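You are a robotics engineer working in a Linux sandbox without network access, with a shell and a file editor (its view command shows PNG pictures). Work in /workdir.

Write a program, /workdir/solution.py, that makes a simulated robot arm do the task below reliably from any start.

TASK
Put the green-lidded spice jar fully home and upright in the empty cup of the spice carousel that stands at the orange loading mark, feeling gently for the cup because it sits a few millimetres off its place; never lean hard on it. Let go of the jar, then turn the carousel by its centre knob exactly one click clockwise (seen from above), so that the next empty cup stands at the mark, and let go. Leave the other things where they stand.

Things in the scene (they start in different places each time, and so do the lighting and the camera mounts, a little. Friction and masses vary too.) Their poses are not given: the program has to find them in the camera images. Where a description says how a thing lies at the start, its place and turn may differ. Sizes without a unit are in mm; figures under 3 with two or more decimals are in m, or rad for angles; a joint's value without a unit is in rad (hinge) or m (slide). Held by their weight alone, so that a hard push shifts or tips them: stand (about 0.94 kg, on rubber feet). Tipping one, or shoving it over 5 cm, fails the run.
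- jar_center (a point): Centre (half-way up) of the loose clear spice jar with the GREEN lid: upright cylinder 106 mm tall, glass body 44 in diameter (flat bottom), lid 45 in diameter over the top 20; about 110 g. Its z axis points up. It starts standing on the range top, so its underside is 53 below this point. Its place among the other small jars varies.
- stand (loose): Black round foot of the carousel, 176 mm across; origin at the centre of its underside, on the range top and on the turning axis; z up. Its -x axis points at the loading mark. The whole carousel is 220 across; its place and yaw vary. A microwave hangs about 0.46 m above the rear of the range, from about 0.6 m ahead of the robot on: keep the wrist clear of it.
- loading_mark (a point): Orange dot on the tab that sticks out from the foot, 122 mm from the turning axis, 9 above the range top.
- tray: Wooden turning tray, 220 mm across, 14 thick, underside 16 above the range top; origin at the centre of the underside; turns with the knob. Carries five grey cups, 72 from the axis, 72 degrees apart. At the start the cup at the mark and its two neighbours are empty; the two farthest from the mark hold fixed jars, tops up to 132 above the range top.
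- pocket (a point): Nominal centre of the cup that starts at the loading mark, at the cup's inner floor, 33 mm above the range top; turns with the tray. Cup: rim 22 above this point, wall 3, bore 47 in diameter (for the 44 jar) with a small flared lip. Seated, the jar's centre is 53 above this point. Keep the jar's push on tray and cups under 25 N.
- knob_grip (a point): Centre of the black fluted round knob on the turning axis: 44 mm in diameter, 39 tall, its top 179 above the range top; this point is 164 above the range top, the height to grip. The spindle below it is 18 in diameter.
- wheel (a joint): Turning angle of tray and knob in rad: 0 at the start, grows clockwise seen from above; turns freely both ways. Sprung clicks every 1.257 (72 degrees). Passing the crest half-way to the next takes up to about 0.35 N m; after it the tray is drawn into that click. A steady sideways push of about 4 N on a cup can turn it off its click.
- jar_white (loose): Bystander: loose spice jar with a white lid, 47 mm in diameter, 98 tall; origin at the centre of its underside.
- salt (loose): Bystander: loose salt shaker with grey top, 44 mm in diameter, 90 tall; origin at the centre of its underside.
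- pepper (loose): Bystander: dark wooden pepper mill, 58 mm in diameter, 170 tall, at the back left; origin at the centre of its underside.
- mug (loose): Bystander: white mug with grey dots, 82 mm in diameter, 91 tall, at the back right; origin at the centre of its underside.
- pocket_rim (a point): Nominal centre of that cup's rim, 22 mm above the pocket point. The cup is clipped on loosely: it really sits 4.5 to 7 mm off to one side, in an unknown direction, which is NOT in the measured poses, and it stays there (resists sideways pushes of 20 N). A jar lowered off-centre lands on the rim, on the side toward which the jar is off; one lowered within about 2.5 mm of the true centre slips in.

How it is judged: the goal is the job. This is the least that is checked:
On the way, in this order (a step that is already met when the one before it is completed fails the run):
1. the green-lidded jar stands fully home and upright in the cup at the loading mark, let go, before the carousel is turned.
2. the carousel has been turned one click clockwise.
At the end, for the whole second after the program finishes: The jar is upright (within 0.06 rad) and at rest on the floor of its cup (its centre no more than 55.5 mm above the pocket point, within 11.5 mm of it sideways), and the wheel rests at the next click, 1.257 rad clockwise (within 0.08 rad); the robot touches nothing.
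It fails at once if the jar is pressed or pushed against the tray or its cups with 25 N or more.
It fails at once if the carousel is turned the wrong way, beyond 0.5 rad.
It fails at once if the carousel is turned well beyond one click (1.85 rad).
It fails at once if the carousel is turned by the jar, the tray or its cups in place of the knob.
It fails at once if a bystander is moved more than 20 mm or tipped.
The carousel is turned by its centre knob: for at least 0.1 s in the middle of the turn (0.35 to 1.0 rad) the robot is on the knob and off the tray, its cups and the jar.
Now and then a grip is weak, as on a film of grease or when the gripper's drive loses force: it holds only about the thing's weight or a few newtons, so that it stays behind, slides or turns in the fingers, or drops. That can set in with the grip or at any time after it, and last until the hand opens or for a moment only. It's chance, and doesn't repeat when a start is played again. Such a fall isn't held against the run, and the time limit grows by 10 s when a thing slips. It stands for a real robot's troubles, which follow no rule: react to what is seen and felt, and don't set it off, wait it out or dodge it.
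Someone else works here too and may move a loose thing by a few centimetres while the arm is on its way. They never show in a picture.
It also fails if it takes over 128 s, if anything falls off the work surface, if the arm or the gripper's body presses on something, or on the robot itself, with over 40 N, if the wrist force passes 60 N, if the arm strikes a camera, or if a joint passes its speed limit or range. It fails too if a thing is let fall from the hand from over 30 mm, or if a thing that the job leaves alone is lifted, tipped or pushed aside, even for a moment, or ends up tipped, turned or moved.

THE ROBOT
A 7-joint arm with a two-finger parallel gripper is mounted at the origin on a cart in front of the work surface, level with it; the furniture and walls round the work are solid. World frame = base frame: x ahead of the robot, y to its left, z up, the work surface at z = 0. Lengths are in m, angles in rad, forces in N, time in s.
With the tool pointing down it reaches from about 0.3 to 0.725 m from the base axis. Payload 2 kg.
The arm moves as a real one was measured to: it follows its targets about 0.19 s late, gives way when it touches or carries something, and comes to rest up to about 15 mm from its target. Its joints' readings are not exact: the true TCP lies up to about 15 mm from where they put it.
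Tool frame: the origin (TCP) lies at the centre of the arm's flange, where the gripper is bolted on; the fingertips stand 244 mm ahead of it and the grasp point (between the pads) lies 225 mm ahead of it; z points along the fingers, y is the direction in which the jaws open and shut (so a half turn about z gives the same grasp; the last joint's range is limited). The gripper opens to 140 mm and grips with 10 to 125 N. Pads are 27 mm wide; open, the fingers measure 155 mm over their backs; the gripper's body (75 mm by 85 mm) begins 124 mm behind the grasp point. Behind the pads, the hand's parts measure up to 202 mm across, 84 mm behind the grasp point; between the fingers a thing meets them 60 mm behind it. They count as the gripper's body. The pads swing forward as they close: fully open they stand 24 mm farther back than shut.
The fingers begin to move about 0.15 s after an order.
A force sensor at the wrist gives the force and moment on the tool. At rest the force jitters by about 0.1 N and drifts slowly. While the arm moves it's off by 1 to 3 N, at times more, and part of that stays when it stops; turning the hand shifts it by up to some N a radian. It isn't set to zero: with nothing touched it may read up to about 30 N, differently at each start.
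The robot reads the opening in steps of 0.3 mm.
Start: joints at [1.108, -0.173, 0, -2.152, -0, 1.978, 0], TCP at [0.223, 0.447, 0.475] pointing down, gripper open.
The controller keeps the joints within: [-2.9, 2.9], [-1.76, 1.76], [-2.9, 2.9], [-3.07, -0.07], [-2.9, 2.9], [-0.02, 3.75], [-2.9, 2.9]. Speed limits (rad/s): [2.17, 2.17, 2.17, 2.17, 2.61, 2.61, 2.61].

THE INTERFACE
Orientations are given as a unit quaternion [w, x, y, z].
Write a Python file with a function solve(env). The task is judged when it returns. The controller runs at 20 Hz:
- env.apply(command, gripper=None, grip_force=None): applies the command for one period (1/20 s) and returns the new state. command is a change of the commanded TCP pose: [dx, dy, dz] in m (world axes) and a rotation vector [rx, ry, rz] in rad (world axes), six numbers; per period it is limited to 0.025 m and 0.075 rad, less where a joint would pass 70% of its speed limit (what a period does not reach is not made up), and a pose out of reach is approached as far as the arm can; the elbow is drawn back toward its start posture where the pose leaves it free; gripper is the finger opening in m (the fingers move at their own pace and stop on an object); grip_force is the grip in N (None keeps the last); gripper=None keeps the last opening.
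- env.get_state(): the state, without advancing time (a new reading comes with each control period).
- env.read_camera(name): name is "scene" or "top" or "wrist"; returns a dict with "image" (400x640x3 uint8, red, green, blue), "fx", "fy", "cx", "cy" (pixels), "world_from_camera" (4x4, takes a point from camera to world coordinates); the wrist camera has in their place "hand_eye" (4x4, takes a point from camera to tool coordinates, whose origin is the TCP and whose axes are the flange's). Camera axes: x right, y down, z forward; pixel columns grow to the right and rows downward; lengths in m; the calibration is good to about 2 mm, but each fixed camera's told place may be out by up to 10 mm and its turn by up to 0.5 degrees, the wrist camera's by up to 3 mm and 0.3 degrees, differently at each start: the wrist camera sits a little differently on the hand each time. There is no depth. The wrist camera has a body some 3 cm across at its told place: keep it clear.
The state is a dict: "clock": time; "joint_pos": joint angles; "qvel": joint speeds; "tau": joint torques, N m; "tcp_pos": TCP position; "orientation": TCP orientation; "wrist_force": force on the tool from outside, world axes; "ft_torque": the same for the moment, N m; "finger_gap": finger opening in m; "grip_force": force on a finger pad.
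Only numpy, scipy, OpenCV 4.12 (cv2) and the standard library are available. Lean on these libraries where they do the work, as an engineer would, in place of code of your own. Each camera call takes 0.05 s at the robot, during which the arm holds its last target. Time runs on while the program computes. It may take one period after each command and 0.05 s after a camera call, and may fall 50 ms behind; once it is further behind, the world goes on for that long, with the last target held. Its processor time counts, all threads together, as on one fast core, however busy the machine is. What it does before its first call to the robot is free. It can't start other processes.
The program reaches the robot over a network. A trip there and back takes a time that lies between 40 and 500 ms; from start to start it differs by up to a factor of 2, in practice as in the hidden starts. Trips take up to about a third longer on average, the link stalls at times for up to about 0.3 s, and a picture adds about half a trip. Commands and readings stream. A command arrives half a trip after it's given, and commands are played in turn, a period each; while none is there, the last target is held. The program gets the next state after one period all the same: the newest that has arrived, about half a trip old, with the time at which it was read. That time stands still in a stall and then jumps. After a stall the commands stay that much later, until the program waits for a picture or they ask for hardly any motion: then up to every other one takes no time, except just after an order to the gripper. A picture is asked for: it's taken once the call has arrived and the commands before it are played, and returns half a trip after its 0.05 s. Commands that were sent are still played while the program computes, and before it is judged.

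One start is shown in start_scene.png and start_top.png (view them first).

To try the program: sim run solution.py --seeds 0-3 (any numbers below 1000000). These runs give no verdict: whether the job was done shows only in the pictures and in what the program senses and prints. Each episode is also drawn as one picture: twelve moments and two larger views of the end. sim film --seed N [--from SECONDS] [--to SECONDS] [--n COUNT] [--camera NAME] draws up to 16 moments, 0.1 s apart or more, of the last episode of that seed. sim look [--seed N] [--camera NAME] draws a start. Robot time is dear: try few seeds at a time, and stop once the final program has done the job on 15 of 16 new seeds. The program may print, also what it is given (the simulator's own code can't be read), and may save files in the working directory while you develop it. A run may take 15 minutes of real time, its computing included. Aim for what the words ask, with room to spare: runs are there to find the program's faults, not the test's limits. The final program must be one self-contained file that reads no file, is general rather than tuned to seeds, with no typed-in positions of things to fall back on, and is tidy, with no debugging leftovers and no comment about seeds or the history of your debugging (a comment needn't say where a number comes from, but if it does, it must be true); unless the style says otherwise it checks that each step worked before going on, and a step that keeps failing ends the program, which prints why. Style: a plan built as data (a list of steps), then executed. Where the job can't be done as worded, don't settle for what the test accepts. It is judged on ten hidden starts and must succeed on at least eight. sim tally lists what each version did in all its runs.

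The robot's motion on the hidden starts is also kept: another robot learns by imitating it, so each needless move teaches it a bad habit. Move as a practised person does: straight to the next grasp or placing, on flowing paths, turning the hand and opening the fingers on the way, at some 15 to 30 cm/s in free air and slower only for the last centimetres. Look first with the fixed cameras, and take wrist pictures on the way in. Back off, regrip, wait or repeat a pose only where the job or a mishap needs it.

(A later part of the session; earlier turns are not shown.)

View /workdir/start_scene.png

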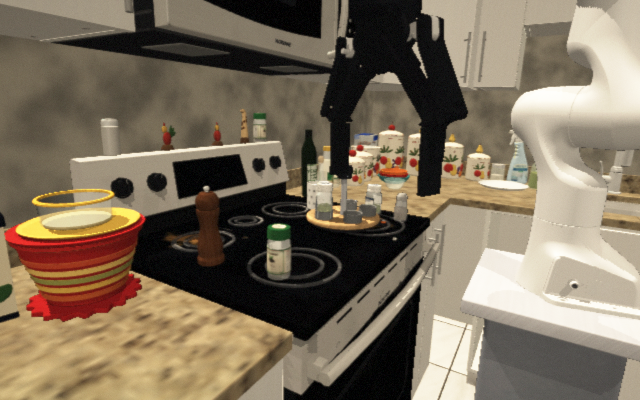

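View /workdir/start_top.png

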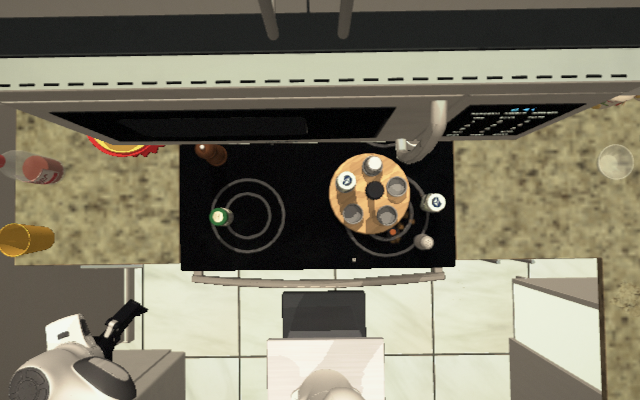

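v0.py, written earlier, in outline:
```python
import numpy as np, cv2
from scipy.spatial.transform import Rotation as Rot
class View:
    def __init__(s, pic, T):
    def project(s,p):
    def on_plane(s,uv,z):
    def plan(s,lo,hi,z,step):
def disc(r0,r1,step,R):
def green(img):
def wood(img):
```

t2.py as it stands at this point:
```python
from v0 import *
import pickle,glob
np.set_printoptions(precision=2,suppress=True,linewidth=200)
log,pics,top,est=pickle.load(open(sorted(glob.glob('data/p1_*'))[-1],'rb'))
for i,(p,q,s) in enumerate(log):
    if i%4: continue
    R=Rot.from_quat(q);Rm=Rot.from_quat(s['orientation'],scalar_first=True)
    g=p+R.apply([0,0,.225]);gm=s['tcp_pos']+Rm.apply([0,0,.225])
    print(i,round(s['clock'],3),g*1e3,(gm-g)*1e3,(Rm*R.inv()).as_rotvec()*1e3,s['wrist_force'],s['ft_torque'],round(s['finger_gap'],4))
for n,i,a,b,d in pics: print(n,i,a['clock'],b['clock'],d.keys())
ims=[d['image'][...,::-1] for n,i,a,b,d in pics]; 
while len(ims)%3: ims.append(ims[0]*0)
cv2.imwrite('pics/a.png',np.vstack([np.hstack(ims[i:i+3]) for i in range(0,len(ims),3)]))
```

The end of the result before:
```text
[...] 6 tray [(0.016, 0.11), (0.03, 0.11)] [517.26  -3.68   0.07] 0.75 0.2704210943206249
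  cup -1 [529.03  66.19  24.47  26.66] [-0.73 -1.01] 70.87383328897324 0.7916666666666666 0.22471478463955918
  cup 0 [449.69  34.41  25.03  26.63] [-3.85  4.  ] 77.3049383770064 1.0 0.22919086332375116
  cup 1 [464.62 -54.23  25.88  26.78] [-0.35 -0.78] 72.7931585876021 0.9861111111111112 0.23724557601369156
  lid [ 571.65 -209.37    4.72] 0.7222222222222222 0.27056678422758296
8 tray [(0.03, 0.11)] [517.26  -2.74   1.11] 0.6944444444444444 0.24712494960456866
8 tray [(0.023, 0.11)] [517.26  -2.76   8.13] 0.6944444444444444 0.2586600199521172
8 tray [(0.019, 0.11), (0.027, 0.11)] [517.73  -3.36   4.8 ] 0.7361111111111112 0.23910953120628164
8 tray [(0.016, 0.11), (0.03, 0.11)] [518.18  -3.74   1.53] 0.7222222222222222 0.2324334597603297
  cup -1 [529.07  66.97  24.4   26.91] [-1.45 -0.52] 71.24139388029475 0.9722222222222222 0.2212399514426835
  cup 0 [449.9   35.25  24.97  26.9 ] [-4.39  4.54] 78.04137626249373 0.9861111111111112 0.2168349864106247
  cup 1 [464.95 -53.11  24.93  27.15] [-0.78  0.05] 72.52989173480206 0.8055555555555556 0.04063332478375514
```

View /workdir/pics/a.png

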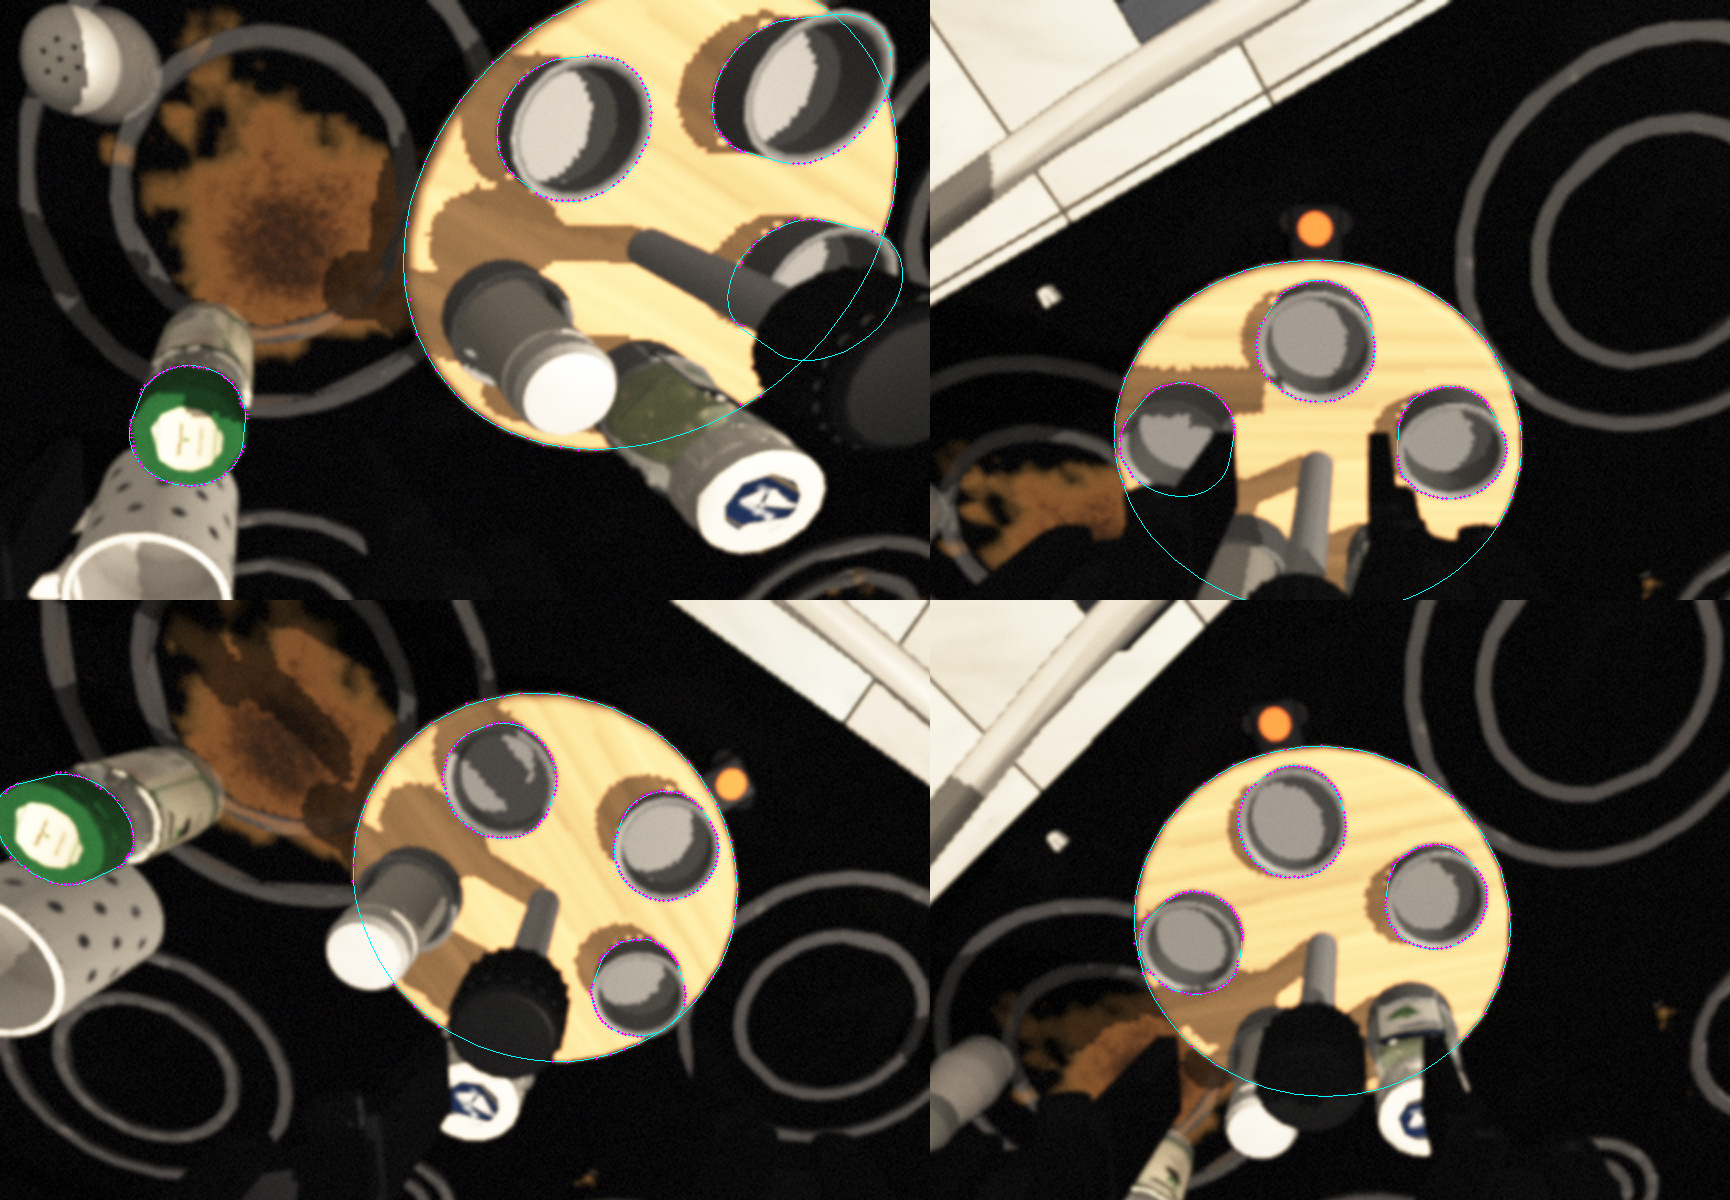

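```bash
cd /workdir; (sed -n '1,/^if __name__/p' v0.py | head -n -1; sed -n '2,/^if __name__/p' v1.py | head -n -1; cat <<'E'
import pickle,time
def hand(yaw,lean=0.25):
    return Rot.from_euler('z',yaw)*Rot.from_euler('y',-lean)*Rot.from_euler('x',np.pi)
def solve(env):
    log=[];pics=[]
    s=env.get_state(); q=s['orientation']; R=Rot.from_quat(q,scalar_first=True); p=np.array(s['tcp_pos'])
    top=env.read_camera('top'); jar,c,yaw,_=survey(View(top,top['world_from_camera']))
    st={'p':p,'R':R}
    def send(g,R,grip=None):
        p=g-R.apply([0,0,0.225])
        s=env.apply(np.r_[p-st['p'],(R*st['R'].inv()).as_rotvec()],gripper=grip,grip_force=40)
        st['p'],st['R']=p,R; log.append((p,R.as_quat(),s)); return s
    def G(): return st['p']+st['R'].apply([0,0,0.225])
    def M():
        s=env.get_state(); return s['tcp_pos']+Rot.from_quat(s['orientation'],scalar_first=True).apply([0,0,.225])
    def go(g,R,T,grip=None):
        g0=G();R0=st['R'];rv=(R*R0.inv()).as_rotvec();n=int(T*20)
        for k in range(1,n+1):
            u=k/n;u=u**3*(10-15*u+6*u*u)
            send(g0+(np.array(g)-g0)*u,Rot.from_rotvec(rv*u)*R0,grip)
    def wait(n,grip=None):
        for k in range(n): send(G(),st['R'],grip)
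    def pic(n):
        a=env.get_state(); d=env.read_camera(n); pics.append((n,len(log),a,env.get_state(),d))
        return wrist_view(d,env.get_state()) if n=='wrist' else None
    def press(n,zmin):
        f0=env.get_state()['wrist_force'][2]
        for k in range(n):
            s=send(G()-[0,0,0.0004],st['R'])
            if s['wrist_force'][2]-f0>5 or M()[2]<zmin: break
        print('pressed',len(log),M(),s['wrist_force'][2]-f0)
        wait(15)
    try:
        go([*jar,0.22],hand(yaw),3,0.09); go([*jar,0.15],hand(yaw),0.8);wait(5);v=pic('wrist')
        LID=solid([(.086,.0225),(.106,.0225)])
        n,l,stt,ce=cv2.connectedComponentsWithStats(green(v.img).astype(np.uint8)); i=1+stt[1:,4].argmax()
        x,sh,md=fit(v,greenness(v.img),lambda x:LID+x,[*v.on_plane(ce[i],.1)[:2],0],(12,4,2),3); print('lid',x,sh)
        off=G()-M()
        go(x+[0,0,0.135]+off,hand(yaw),0.6);go(x+[0,0,0.072]+off,hand(yaw),0.8);wait(8);pic('wrist');wait(20,0.0);pic('wrist')
        u=np.array([np.cos(yaw),np.sin(yaw)]);cup=c-0.072*u
        go([*x[:2],0.22],hand(yaw),1);pic('wrist');go([*(cup-0.05*u),0.22],hand(yaw),2);go([*cup,0.185],hand(yaw),0.8);wait(5);v=pic('wrist')
        go([*cup,0.165],hand(yaw),0.8);wait(5);v=pic('wrist')
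        TR=solid([(0.016,.11),(0.03,.11)]);W=warm(v.img)
        t,sh,md=fit(v,W,lambda x:TR+x,[*c,0],(25,8,3,2),8);print('tray',t,sh)
        CU=solid([(.03,.025),(.055,.027)])
        k,sh,md=fit(v,-W,lambda x:CU+[*x,t[2]],t[:2]-0.072*u,(8,3,2),8);print('cup',k,sh)
        off=G()-M()
        side=np.array([-u[1],u[0]])
        go(np.r_[k+side*0.007,t[2]+0.137]+off,hand(yaw),0.8);wait(10);pic('wrist');press(60,t[2]+0.118);pic('wrist')
        go(np.r_[k,t[2]+0.137]+off,hand(yaw),0.8);wait(10);pic('wrist');press(140,t[2]+0.095);pic('wrist')
        wait(15,0.075);pic('wrist');go(G()+[0,0,0.07],hand(0.6),1.8);wait(5);pic('wrist');pic('scene')
    finally:
        name=f'data/p2_{time.time_ns()}.pkl';pickle.dump((log,pics,top,(jar,c,yaw)),open(name,'wb'));print(name)
E
) > probe2.py; time sim run probe2.py --seeds 3
cat > t2.py <<'E'
from v0 import *
import pickle,glob
np.set_printoptions(precision=2,suppress=True,linewidth=200)
log,pics,top,est=pickle.load(open(sorted(glob.glob('data/p2_*'))[-1],'rb'))
for i,(p,q,s) in enumerate(log):
    if i%3 or i<70: continue
    R=Rot.from_quat(q);Rm=Rot.from_quat(s['orientation'],scalar_first=True)
    g=p+R.apply([0,0,.225]);gm=s['tcp_pos']+Rm.apply([0,0,.225])
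    print(i,round(s['clock'],2),(g*1e3).round(1),((gm-g)*1e3).round(1),((Rm*R.inv()).as_rotvec()*1e3).round(),s['wrist_force'],s['ft_torque'],round(s['finger_gap'],4),round(s['grip_force'],1))
for n,i,a,b,d in pics: print(n,i,a['clock'],b['clock'])
ims=[d['image'][...,::-1] for n,i,a,b,d in pics]; 
while len(ims)%3: ims.append(ims[0]*0)
cv2.imwrite('pics/a.png',np.vstack([np.hstack(ims[i:i+3]) for i in range(0,len(ims),3)]))
E
python3 t2.py
```

View /workdir/pics/a.png

```text
seed 3: ran (33.29 s)
  peaks (forces smoothed over 0.04 s; joint_speed as a share of its limit): {'wrist_N': 6.35, 'joint_speed': 0.38}; upsets: ['jar was moved 25 mm at 2.7 s']
  printed:
    lid [ 0.43115679 -0.19958683  0.00374694] 0.8611111111111112
    tray [0.52401387 0.06807487 0.00316962] 0.5694444444444444
    cup [0.45646035 0.06087538] 0.5833333333333334
    pressed 325 [0.45560127 0.06574229 0.12077183] 0.3255239482362633
    pressed 422 [0.46061452 0.06122834 0.13086334] 5.550616694113522
    data/p2_1799221553459834525.pkl
seed 3 drawn, picture: /workdir/pics/film_16_3.png
1 run
72 3.98 [ 440.  -222.   153.4] [-3.5  2.3 64.2] [-1.  9. -2.] [ 6.5  -0.72  1.45] [-0.04  0.53  0.01] 0.0901 0.0
75 4.13 [ 440. -222.  150.] [-0.5  0.8 58.2] [-2.  4. -2.] [ 7.48 -0.98  0.98] [-0.07  0.48 -0.01] 0.0901 0.0
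78 4.27 [ 440. -222.  150.] [ 0.3  0.8 39.1] [-1.  2. -2.] [ 8.34 -0.72  0.2 ] [-0.07  0.52 -0.01] 0.0901 0.0
81 4.92 [ 440.  -221.9  149.9] [-1.7  0.5  0.6] [-2. 16. -2.] [ 6.28 -0.3   0.19] [-0.05  0.53 -0.  ] 0.0901 0.0
84 5.11 [ 438.5 -217.5  147.5] [-0.3 -4.4  3.3] [-2. 15. -2.] [ 6.45 -0.8   0.37] [-0.06  0.53  0.  ] 0.0901 0.0
87 5.28 [ 435.3 -207.8  142.4] [  2.9 -13.9   8.5] [-2. 15. -2.] [ 6.8  -0.54  0.01] [-0.06  0.52 -0.  ] 0.0901 0.0
90 5.38 [ 433.1 -201.1  138.7] [  5.2 -20.5  12.2] [-2. 15. -2.] [ 6.63 -0.65  0.11] [-0.07  0.53  0.  ] 0.0901 0.0
93 5.56 [ 432.9 -200.3  138.2] [  5.6 -19.4  12.8] [-2. 15. -2.] [ 7.41 -0.95  0.32] [-0.08  0.5  -0.01] 0.0901 0.0
96 5.72 [ 432.9 -200.3  131.8] [  4.5 -13.6  15.1] [-3. 17.  3.] [ 6.65 -0.    1.9 ] [-0.08  0.48 -0.02] 0.0901 0.0
99 5.87 [ 432.9 -200.3  114.1] [ 2.2 -5.6 26.2] [-5. 20. 10.] [6.63 0.31 0.11] [-0.02  0.52  0.  ] 0.0901 0.0
102 6.03 [ 432.9 -200.3   92.6] [ 0.4 -1.1 43.9] [-4. 22. 11.] [ 6.5  -0.25  0.35] [-0.02  0.52  0.01] 0.0901 0.0
105 6.17 [ 432.9 -200.3   78.4] [ 0.4 -0.5 57.2] [-2. 18.  4.] [ 6.75 -0.73  1.26] [-0.06  0.49 -0.01] 0.0901 0.0
108 6.33 [ 432.9 -200.3   75.3] [ 0.9  0.6 52.3] [ 1.  6. -0.] [ 6.07 -0.47  1.28] [-0.05  0.49  0.  ] 0.0901 0.0
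111 6.44 [ 432.9 -200.3   75.3] [ 0.4  1.4 38.6] [ 3.  1. -1.] [ 6.76 -0.79  0.2 ] [-0.05  0.53 -0.  ] 0.0901 0.0
114 6.61 [ 432.9 -200.3   75.3] [-2.1  1.  15.6] [ 4.  5. -2.] [ 7.24 -0.36  1.03] [-0.08  0.58 -0.  ] 0.0901 0.0
117 7.25 [ 432.9 -200.3   75.3] [-2.4  2.4 -0.8] [ 3. 14. -0.] [ 6.85 -0.91  0.28] [-0.07  0.53 -0.  ] 0.0901 0.0
120 7.44 [ 432.9 -200.3   75.3] [-2.4  2.1 -0.7] [ 3. 14. -0.] [ 6.49 -0.83  0.33] [-0.07  0.52 -0.01] 0.0901 0.0
123 7.55 [ 432.9 -200.3   75.3] [-2.4  2.2 -0.7] [ 3. 14. -0.] [ 6.62 -0.88  0.18] [-0.08  0.52  0.  ] 0.0901 0.0
126 7.76 [ 432.9 -200.3   75.3] [-2.3  2.4 -0.6] [ 3. 14. -0.] [ 6.58 -0.97  0.17] [-0.08  0.51 -0.  ] 0.0781 0.0
129 7.91 [ 432.9 -200.3   75.3] [-1.6  2.2  0. ] [ 2. 12. -0.] [ 6.87 -1.72  1.63] [-0.29  0.36 -0.03] 0.0439 39.8
132 8.06 [ 432.9 -200.3   75.3] [-1.1  1.9  0.4] [ 1. 11. -1.] [ 6.85 -0.85 -0.19] [-0.07  0.6  -0.  ] 0.0439 39.8
135 8.2 [ 432.9 -200.3   75.3] [-1.2  1.8  0.2] [ 1. 11. -1.] [ 6.61 -0.91 -0.41] [-0.08  0.6  -0.01] 0.0439 39.8
138 8.88 [ 432.8 -200.3   76.5] [-1.3  1.5 -1.1] [ 0. 11. -1.] [ 6.55 -0.99 -0.44] [-0.06  0.58 -0.01] 0.0439 39.8
141 9.03 [ 432.7 -200.3   90.3] [ -1.2   1.3 -14.9] [ 0. 11. -1.] [ 6.68 -0.64 -0.71] [-0.08  0.58  0.  ] 0.0439 39.8
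144 9.18 [ 432.3 -200.1  121.2] [ -0.8   1.2 -45.8] [ 0. 11. -1.] [ 6.62 -0.69 -0.38] [-0.07  0.59 -0.  ] 0.0439 39.8
147 9.31 [ 431.8 -199.9  161.1] [ -0.3   1.  -85.7] [-0. 11. -1.] [ 6.38 -0.78 -0.32] [-0.06  0.59  0.  ] 0.0439 39.8
150 9.49 [ 431.4 -199.7  196.4] [   2.9   -0.8 -115.6] [-5.  4.  2.] [ 6.81 -1.15 -0.22] [-0.09  0.6  -0.01] 0.0439 39.8
153 9.63 [ 431.2 -199.6  216.1] [   5.1   -1.  -120.3] [-2.  5.  9.] [ 5.86 -0.39 -1.29] [-0.09  0.67 -0.01] 0.0439 39.8
156 9.75 [ 431.2 -199.6  220. ] [   7.1   -0.5 -100.2] [ 4.  7. 12.] [ 8.01 -0.37 -0.73] [-0.09  0.65 -0.01] 0.0439 39.8
159 10.45 [ 431.  -198.6  220. ] [ 7.3 -0.1 -1. ] [  4. -21.  12.] [ 6.39 -0.95 -0.77] [-0.1   0.67 -0.  ] 0.0439 39.9
162 10.57 [ 430.1 -192.8  220. ] [ 8.1 -5.9 -1.1] [  4. -21.  12.] [ 6.46 -0.76 -0.66] [-0.1   0.67 -0.01] 0.0439 39.9
165 10.72 [ 428.1 -179.6  220. ] [ 10.1 -19.1  -1.1] [  4. -21.  12.] [ 6.66 -0.94 -0.96] [-0.09  0.67 -0.02] 0.0439 39.9
168 10.87 [ 424.9 -158.2  220. ] [ 13.3 -40.3  -1.1] [  3. -20.  13.] [ 6.35 -1.08 -0.85] [-0.13  0.68 -0.01] 0.0439 39.9
171 11.02 [ 420.5 -129.8  220. ] [ 18.1 -66.1  -1.5] [  3. -16.  13.] [ 6.71 -1.24 -0.16] [-0.14  0.66 -0.01] 0.0439 39.8
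174 11.2 [415.5 -96.3 220. ] [ 23.8 -88.7  -3.7] [ 2. -9. 13.] [ 7.25 -0.18 -0.27] [-0.17  0.61 -0.03] 0.0439 39.9
177 11.32 [410.1 -60.8 220. ] [  28.  -111.7   -4.9] [ 1. -3. 13.] [ 5.78 -1.35 -1.02] [-0.18  0.59 -0.03] 0.0439 39.9
180 11.47 [404.8 -26.4 220. ] [  29.7 -123.9   -5.3] [-3.  3. 14.] [ 5.58 -1.45 -0.88] [-0.16  0.6  -0.03] 0.0439 39.9
183 11.64 [400.2   4.  220. ] [  29.  -119.2   -4.7] [-10.   9.  16.] [ 7.9  -2.38 -0.43] [-0.12  0.58 -0.02] 0.0439 39.9
186 11.8 [396.6  27.9 220. ] [  27.3 -104.6   -4. ] [-13.  10.  19.] [ 5.54 -0.1  -1.52] [-0.04  0.57 -0.01] 0.0439 39.8
189 11.92 [394.1  43.9 220. ] [ 25.2 -91.9  -3.5] [-13.   9.  20.] [ 8.22 -0.16  0.48] [-0.    0.58  0.01] 0.0439 39.8
192 12.08 [392.9  52.  220. ] [ 20.1 -65.2  -2.8] [-15.   5.  20.] [ 6.37 -0.19 -0.4 ] [0.01 0.6  0.01] 0.0439 39.8
195 12.25 [392.6  54.1 220. ] [ 15.1 -39.1  -2.4] [-15.   2.  19.] [ 6.22 -0.13  1.28] [0.03 0.61 0.02] 0.0439 39.8
198 12.36 [393.4  54.2 219.4] [ 11.7 -24.8  -1.6] [-15.   0.  18.] [ 6.91 -0.03 -0.72] [0.04 0.62 0.02] 0.0439 39.8
201 12.53 [401.5  55.  213.7] [  0.9 -11.3   4.4] [-14.  -2.  17.] [ 6.36 -0.49  0.09] [0.03 0.61 0.02] 0.0439 39.8
204 12.7 [417.5  56.6 202.5] [-16.3  -6.2  15.4] [-10.  -2.  15.] [ 6.51 -0.26 -0.63] [-0.02  0.61 -0.  ] 0.0439 39.8
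207 12.83 [433.4  58.1 191.3] [-32.7  -6.   26.3] [-8. -1. 13.] [ 6.33 -0.9  -0.35] [-0.04  0.6  -0.  ] 0.0439 39.8
210 12.99 [441.5  58.9 185.6] [-41.4  -5.7  31. ] [-4.  1. 11.] [ 6.33 -0.54 -0.2 ] [-0.07  0.66  0.  ] 0.0439 39.9
213 13.08 [442.3  59.  185. ] [-39.8  -5.1  28.9] [-1.  1.  9.] [ 5.75 -0.96  0.41] [-0.04  0.68  0.01] 0.0439 39.9
216 13.28 [442.3  59.  185. ] [-25.2  -4.7  15.4] [-3. -8.  8.] [ 6.04 -2.54 -0.62] [-0.07  0.62 -0.  ] 0.0439 39.8
219 13.97 [442.3  59.  184.7] [-5.2 -1.1 -3.1] [ 3. 14.  9.] [ 6.45 -0.42 -0.53] [-0.07  0.56  0.  ] 0.0439 39.9
222 14.12 [442.3  59.  181.4] [-5.2 -1.   0.2] [ 3. 14.  9.] [ 6.66 -0.44 -0.32] [-0.08  0.56 -0.02] 0.0439 39.9
225 14.25 [442.3  59.  175. ] [-5.2 -1.   6.6] [ 3. 14.  9.] [ 6.65 -0.41 -0.38] [-0.06  0.57  0.  ] 0.0439 39.9
228 14.43 [442.3  59.  168.6] [-5.1 -1.3 13.1] [ 3. 14.  9.] [ 6.9  -0.54 -0.29] [-0.07  0.56 -0.01] 0.0439 39.9
231 14.57 [442.3  59.  165.3] [-4.7 -1.2 16.1] [ 3. 13.  9.] [ 6.55 -0.88 -0.21] [-0.07  0.58 -0.01] 0.0439 39.9
234 14.68 [442.3  59.  165. ] [-3.6 -0.9 14.9] [ 3. 12.  9.] [ 6.31 -1.04 -0.4 ] [-0.05  0.56  0.  ] 0.0439 39.9
237 14.87 [442.3  59.  165. ] [-2.  -0.6  8. ] [ 4. 13.  9.] [ 6.16 -1.12 -0.26] [-0.08  0.56 -0.01] 0.0439 39.9
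240 15.68 [442.6  59.2 164.6] [-2.3 -0.5  0.4] [ 4. 17.  9.] [ 6.75 -0.99 -0.34] [-0.06  0.54 -0.01] 0.0439 39.9
243 15.83 [445.1  60.7 160.5] [-4.9 -2.   4.5] [ 4. 17.  9.] [ 7.07 -1.08 -0.4 ] [-0.08  0.54 -0.01] 0.0439 39.9
246 15.97 [450.1  63.6 152.6] [-9.9 -5.  12.5] [ 4. 17.  9.] [ 7.   -0.93 -0.39] [-0.06  0.54 -0.01] 0.0439 39.9
249 16.12 [455.1  66.6 144.6] [-14.7  -8.1  20.5] [ 3. 17.  9.] [ 6.83 -1.16 -0.39] [-0.07  0.57 -0.02] 0.0439 39.9
252 16.27 [457.6  68.1 140.5] [-15.7  -9.   23.7] [ 3. 13.  9.] [ 6.82 -1.07  0.32] [-0.07  0.57 -0.  ] 0.0439 39.9
255 16.43 [457.9  68.3 140.1] [-12.2  -6.9  18.9] [3. 9. 8.] [ 5.68 -0.71  0.53] [-0.07  0.57 -0.01] 0.0439 39.8
258 16.58 [457.9  68.3 140.1] [-8.4 -4.3 10.1] [2. 8. 8.] [ 6.4  -0.29 -0.15] [-0.04  0.56  0.  ] 0.0439 39.8
261 16.72 [457.9  68.3 140.1] [-6.7 -2.6  2.2] [ 2. 11.  8.] [ 7.09 -1.42 -0.09] [-0.05  0.56 -0.01] 0.0439 39.9
264 16.84 [457.9  68.3 140.1] [-6.4 -1.8 -2.3] [ 2. 15.  9.] [ 7.17  0.02 -1.23] [-0.05  0.56 -0.01] 0.0439 39.9
267 17.52 [457.9  68.3 138.9] [-5.7 -1.6 -1.4] [ 2. 15.  8.] [ 6.79 -0.28 -0.34] [-0.06  0.55  0.01] 0.0439 39.9
270 17.68 [457.9  68.3 137.7] [-5.7 -1.6 -0.1] [ 2. 15.  8.] [ 6.73 -0.38  0.04] [-0.06  0.55  0.  ] 0.0439 39.9
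273 17.85 [457.9  68.3 136.5] [-5.7 -1.7  1.1] [ 2. 15.  8.] [ 6.77 -0.12  0.01] [-0.05  0.55 -0.  ] 0.0439 39.9
276 17.98 [457.9  68.3 135.3] [-5.6 -1.7  2.2] [ 2. 14.  8.] [ 6.92 -0.19 -0.04] [-0.05  0.56  0.  ] 0.0439 39.9
279 18.15 [457.9  68.3 134.1] [-5.3 -1.7  2.8] [ 2. 14.  8.] [ 7.08 -0.98  0.09] [-0.06  0.54  0.01] 0.0439 39.8
282 18.25 [457.9  68.3 132.9] [-5.1 -1.6  3.3] [ 2. 14.  8.] [ 7.29 -0.75 -0.19] [-0.05  0.55 -0.01] 0.0439 39.9
285 18.45 [457.9  68.3 131.7] [-4.7 -1.6  3.1] [ 2. 15.  8.] [ 7.16 -0.68 -0.31] [-0.05  0.55 -0.01] 0.0439 39.8
288 18.59 [457.9  68.3 130.5] [-4.4 -1.5  3.4] [ 2. 15.  8.] [ 7.24 -0.8  -0.2 ] [-0.07  0.56 -0.01] 0.0439 39.9
291 18.7 [457.9  68.3 129.3] [-4.2 -1.5  3.9] [ 2. 15.  8.] [ 6.65 -0.3  -0.72] [-0.06  0.56  0.  ] 0.0439 39.9
294 18.9 [457.9  68.3 128.1] [-3.8 -1.4  3.7] [ 2. 15.  8.] [ 7.1  -0.65 -0.24] [-0.05  0.54  0.  ] 0.0439 39.9
297 19.05 [457.9  68.3 126.9] [-3.5 -1.4  3.8] [ 2. 15.  8.] [ 6.79 -0.59 -0.48] [-0.07  0.56 -0.01] 0.0439 39.9
300 19.2 [457.9  68.3 125.7] [-3.2 -1.3  4. ] [ 2. 15.  8.] [ 6.99 -0.93 -0.59] [-0.07  0.57 -0.  ] 0.0439 39.9
303 19.33 [457.9  68.3 124.5] [-3.  -1.6  4.3] [ 1. 16.  8.] [ 6.38 -1.3   0.32] [-0.2   0.58 -0.03] 0.0439 39.9
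306 19.48 [457.9  68.3 123.3] [-2.7 -2.1  4.8] [ 1. 16.  8.] [ 6.52 -1.54  0.16] [-0.23  0.62 -0.04] 0.0439 39.9
309 19.63 [457.9  68.3 122.1] [-2.6 -2.3  4.8] [ 1. 17.  8.] [ 6.71 -1.44 -0.03] [-0.25  0.63 -0.04] 0.0439 39.9
312 19.78 [457.9  68.3 120.9] [-2.4 -2.4  4.7] [ 0. 17.  8.] [ 6.82 -1.97  0.06] [-0.26  0.63 -0.04] 0.0439 39.9
315 19.93 [457.9  68.3 119.7] [-2.2 -2.4  4.6] [ 0. 18.  8.] [ 6.15 -1.04  0.34] [-0.26  0.64 -0.04] 0.0439 39.9
318 20.09 [457.9  68.3 118.5] [-2.2 -2.5  4.5] [ 0. 18.  8.] [ 6.32 -1.   -0.  ] [-0.28  0.65 -0.03] 0.0439 39.9
321 20.23 [457.9  68.3 117.3] [-2.2 -2.5  4.6] [ 0. 18.  8.] [ 6.07 -1.14  0.11] [-0.28  0.66 -0.04] 0.0439 39.9
324 20.38 [457.9  68.3 116.1] [-2.3 -2.5  4.6] [ 0. 18.  8.] [ 5.83 -1.12 -0.11] [-0.27  0.66 -0.04] 0.0439 39.9
327 20.54 [457.9  68.3 116.1] [-2.3 -2.6  3.4] [-0. 18.  8.] [ 6.57 -1.25 -0.03] [-0.28  0.67 -0.03] 0.0439 39.9
330 20.68 [457.9  68.3 116.1] [-2.3 -2.6  2.3] [-0. 18.  8.] [ 6.07 -1.42 -0.02] [-0.27  0.67 -0.04] 0.0439 39.9
333 20.85 [457.9  68.3 116.1] [-2.4 -2.6  0.9] [-0. 19.  8.] [ 6.28 -1.48 -0.12] [-0.27  0.66 -0.06] 0.0439 39.9
336 20.96 [457.9  68.3 116.1] [-2.4 -2.6  0.3] [-0. 19.  8.] [ 6.4  -1.2  -0.11] [-0.29  0.67 -0.04] 0.0439 39.9
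339 21.14 [457.9  68.3 116.1] [-2.4 -2.6  0.1] [-0. 19.  8.] [ 6.51 -1.14 -0.11] [-0.27  0.67 -0.05] 0.0439 39.9
342 21.81 [457.9  67.9 117.3] [-2.4 -2.3 -1.1] [-0. 19.  8.] [ 6.42 -1.2  -0.09] [-0.28  0.66 -0.04] 0.0439 39.9
345 21.92 [458.1  66.4 122.8] [-2.6 -0.7 -6.5] [-0. 19.  8.] [ 6.5  -1.6  -0.34] [-0.28  0.68 -0.05] 0.0439 39.9
348 22.06 [458.3  64.  130.9] [ -2.8   1.7 -14.7] [-0. 19.  8.] [ 6.28 -1.33 -0.42] [-0.28  0.67 -0.05] 0.0439 39.9
351 22.23 [458.5  62.  137.7] [ -3.    3.6 -21.4] [-0. 19.  8.] [ 6.36 -1.15 -0.35] [-0.22  0.69 -0.03] 0.0439 39.9
354 22.41 [458.6  61.3 140.1] [ -2.9   3.8 -23.6] [ 1. 19.  6.] [ 6.17 -0.43 -0.32] [-0.06  0.67  0.  ] 0.0439 39.9
357 22.52 [458.6  61.3 140.1] [ -2.3   3.2 -22.2] [ 2. 16.  4.] [ 4.58 -0.92 -0.45] [0.01 1.55 0.04] 0.0439 39.9
360 22.66 [458.6  61.3 140.1] [ -2.3   2.3 -19.1] [ 4. 14.  2.] [ 4.83 -0.43 -0.25] [0.03 1.4  0.04] 0.0439 39.9
363 22.83 [458.6  61.3 140.1] [ -2.1   1.2 -13. ] [ 5. 11. -1.] [ 4.75 -0.52 -0.58] [0.06 1.38 0.04] 0.0439 39.9
366 23.52 [458.6  61.3 139.7] [ 2.4  0.4 -5.8] [ 6. -2. -3.] [ 7.14 -0.28 -0.59] [-0.05  0.59 -0.01] 0.0439 39.9
369 23.68 [458.6  61.3 138.5] [ 2.4  0.4 -4.6] [ 6. -2. -2.] [ 6.91 -0.42 -0.38] [-0.06  0.59 -0.  ] 0.0439 39.9
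372 23.8 [458.6  61.3 137.3] [ 2.4  0.4 -3.4] [ 6. -2. -2.] [ 7.02 -0.37 -0.36] [-0.06  0.6   0.  ] 0.0439 39.9
375 23.96 [458.6  61.3 136.1] [ 2.4  0.4 -2.2] [ 6. -2. -2.] [ 6.9  -0.52 -0.47] [-0.06  0.6   0.01] 0.0439 39.9
378 24.1 [458.6  61.3 134.9] [ 2.4  0.3 -1. ] [ 6. -2. -2.] [ 6.87 -0.54 -0.22] [-0.05  0.6   0.  ] 0.0439 39.9
381 24.26 [458.6  61.3 133.7] [2.4 0.2 0.2] [ 6. -2. -2.] [ 6.9  -0.46 -0.44] [-0.06  0.59 -0.  ] 0.0439 39.9
384 24.42 [458.6  61.3 132.5] [2.4 0.2 1.4] [ 6. -3. -2.] [ 6.84 -0.43 -0.51] [-0.05  0.59 -0.  ] 0.0439 39.9
387 24.57 [458.6  61.3 131.3] [2.4 0.2 2.6] [ 6. -3. -2.] [ 6.79 -0.31 -0.36] [-0.05  0.59 -0.01] 0.0439 39.9
390 24.69 [458.6  61.3 130.1] [2.4 0.1 3.8] [ 6. -3. -2.] [ 6.89 -0.32 -0.34] [-0.06  0.59 -0.01] 0.0439 39.9
393 24.87 [458.6  61.3 128.9] [2.3 0.1 4.6] [ 5. -2. -2.] [ 6.88 -0.27 -0.35] [-0.05  0.6   0.  ] 0.0439 39.9
396 25.02 [458.6  61.3 127.7] [ 1.8 -0.   4.8] [ 5.  0. -2.] [ 6.68  0.06 -0.16] [-0.05  0.58  0.  ] 0.0439 39.9
399 25.17 [458.6  61.3 126.5] [ 1.3 -0.1  4.7] [ 5.  3. -1.] [ 6.89 -0.24  0.42] [-0.07  0.44  0.01] 0.0439 40.0
402 25.32 [458.6  61.3 125.3] [ 1.3 -0.1  5.8] [ 4.  3. -1.] [ 6.8  -0.07  1.7 ] [-0.02  0.37  0.01] 0.0439 40.0
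405 25.43 [458.6  61.3 124.1] [ 1.3 -0.1  7. ] [ 4.  3. -1.] [ 6.94 -0.23  1.66] [-0.03  0.36  0.01] 0.0439 40.0
408 25.62 [458.6  61.3 122.9] [ 1.2 -0.1  8.2] [ 4.  3. -1.] [ 6.84 -0.34  2.08] [-0.02  0.3   0.  ] 0.0439 40.0
411 25.73 [458.6  61.3 121.7] [ 1.3 -0.1  9.3] [ 4.  3. -1.] [ 6.54 -0.41  2.24] [-0.01  0.3   0.01] 0.0439 40.1
414 25.92 [458.6  61.3 120.5] [ 1.3 -0.1 10.5] [ 4.  3. -1.] [ 6.21 -0.22  3.53] [-0.03  0.47  0.  ] 0.0439 40.2
417 26.07 [458.6  61.3 119.3] [ 1.4 -0.1 11.6] [ 4.  3. -0.] [ 5.8  -0.27  3.87] [-0.03  0.56  0.  ] 0.0439 40.2
420 26.23 [458.6  61.3 118.1] [ 1.9 -0.1 12.7] [ 4.  2. -0.] [ 5.97 -0.44  4.43] [-0.03  0.52  0.  ] 0.0439 40.2
423 26.33 [458.6  61.3 117.7] [ 2.4 -0.  13.1] [ 4.  0. -0.] [ 5.91 -0.62  4.82] [-0.04  0.53 -0.  ] 0.0439 40.3
426 26.52 [458.6  61.3 117.7] [ 3.3  0.1 13. ] [ 4. -2.  0.] [ 5.25 -0.48  5.52] [-0.04  0.53  0.  ] 0.0439 40.4
429 26.66 [458.6  61.3 117.7] [ 3.8  0.1 12.9] [ 5. -4.  0.] [ 5.53 -0.24  6.45] [-0.03  0.52  0.  ] 0.0439 40.4
432 26.76 [458.6  61.3 117.7] [ 4.2  0.2 12.9] [ 5. -5.  0.] [ 5.49 -0.57  6.31] [-0.04  0.53 -0.  ] 0.0439 40.4
435 26.95 [458.6  61.3 117.7] [ 4.3  0.2 12.9] [ 5. -5.  1.] [ 5.43 -0.77  6.43] [-0.04  0.55 -0.01] 0.0439 40.4
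438 27.62 [458.6  61.3 117.7] [ 4.3  0.2 12.9] [ 5. -5.  1.] [ 5.39 -0.52  6.36] [-0.04  0.56 -0.01] 0.0439 40.5
441 27.77 [458.6  61.3 117.7] [ 4.3  0.2 12.9] [ 5. -5.  1.] [ 5.34 -0.72  6.22] [-0.05  0.56 -0.  ] 0.0439 40.5
444 27.9 [458.6  61.3 117.7] [ 4.3  0.2 12.9] [ 5. -5.  1.] [ 5.26 -0.68  6.21] [-0.03  0.56 -0.  ] 0.0439 40.5
447 28.04 [458.6  61.3 117.7] [ 3.3  0.1 11.5] [ 4. -2.  1.] [ 6.55 -0.51  1.08] [-0.06  0.5   0.  ] 0.0581 0.0
450 28.23 [458.6  61.3 117.7] [-0.7 -0.6  3.5] [ 3. 11.  0.] [ 6.83 -1.44 -0.8 ] [-0.06  0.53 -0.01] 0.0749 0.0
453 28.83 [458.6  61.3 117.9] [-1.1 -0.7  1. ] [ 3. 14. -1.] [ 7.03 -0.68  0.26] [-0.05  0.5  -0.  ] 0.0749 0.0
456 29.0 [458.6  61.3 119.3] [-1.1 -0.7 -0.4] [  3.  14. -11.] [ 7.1  -0.58  0.21] [-0.05  0.5  -0.  ] 0.0749 0.0
459 29.15 [458.6  61.3 123.1] [-1.1 -0.7 -4.2] [  2.  14. -38.] [ 7.02 -0.77  0.26] [-0.05  0.5  -0.  ] 0.0749 0.0
462 29.3 [458.6  61.3 129.7] [ -1.1  -0.7 -10.8] [  2.  14. -85.] [ 7.15 -0.7   0.56] [-0.06  0.5  -0.01] 0.0749 0.0
465 29.43 [458.6  61.3 138.6] [ -1.2  -0.4 -19.7] [   3.   14. -149.] [ 7.36 -0.64  0.65] [-0.04  0.5  -0.  ] 0.0749 0.0
468 29.59 [458.6  61.3 149.1] [ -1.2  -0.2 -30.2] [   1.   14. -213.] [ 7.06 -0.55  0.54] [-0.04  0.5  -0.01] 0.0749 0.0
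471 29.75 [458.6  61.3 160. ] [  0.3  -1.3 -39.3] [  -4.    9. -254.] [ 7.51 -0.52 -0.61] [-0.06  0.54 -0.02] 0.0749 0.0
474 29.89 [458.6  61.3 170.1] [  4.2  -3.  -43.3] [  -8.   -5. -274.] [ 8.37 -2.36  0.15] [-0.07  0.5  -0.02] 0.0749 0.0
477 30.06 [458.6  61.3 178.3] [  5.8  -5.2 -41.3] [ -15.   -9. -258.] [7.58 0.   0.34] [-0.12  0.52 -0.02] 0.0749 0.0
480 30.2 [458.6  61.3 184. ] [  6.1  -6.  -36.2] [ -18.  -10. -228.] [ 6.2  -1.47  0.36] [-0.15  0.52 -0.02] 0.0749 0.0
483 30.34 [458.6  61.3 186.9] [  6.2  -6.4 -28.4] [ -19.  -11. -179.] [ 6.34 -1.33  0.98] [-0.18  0.48 -0.03] 0.0749 0.0
486 30.47 [458.6  61.3 187.7] [  6.1  -6.5 -20.7] [ -20.  -11. -129.] [ 7.17 -2.07  0.18] [-0.22  0.47 -0.02] 0.0749 0.0
489 30.65 [458.6  61.3 187.7] [  6.1  -6.4 -11.5] [-20. -12. -66.] [ 6.98 -1.29  1.32] [-0.25  0.45 -0.03] 0.0749 0.0
492 30.81 [458.6  61.3 187.7] [ 6.2 -6.1 -6.9] [-20. -13. -33.] [6.34 0.11 1.01] [-0.27  0.44 -0.03] 0.0749 0.0
wrist 81 4.3833 4.8917
wrist 117 6.7083 7.225
wrist 137 8.25 8.7917
wrist 157 9.75 10.3
wrist 218 13.35 13.875
wrist 239 14.9167 15.5833
wrist 265 16.8417 17.4
wrist 340 21.1417 21.6167
wrist 366 22.9333 23.4667
wrist 437 26.9833 27.525
wrist 452 28.275 28.75
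wrist 493 30.8083 31.3667
scene 493 31.3667 31.825

real	3m53.110s
user	0m0.093s
sys	0m0.045s
```

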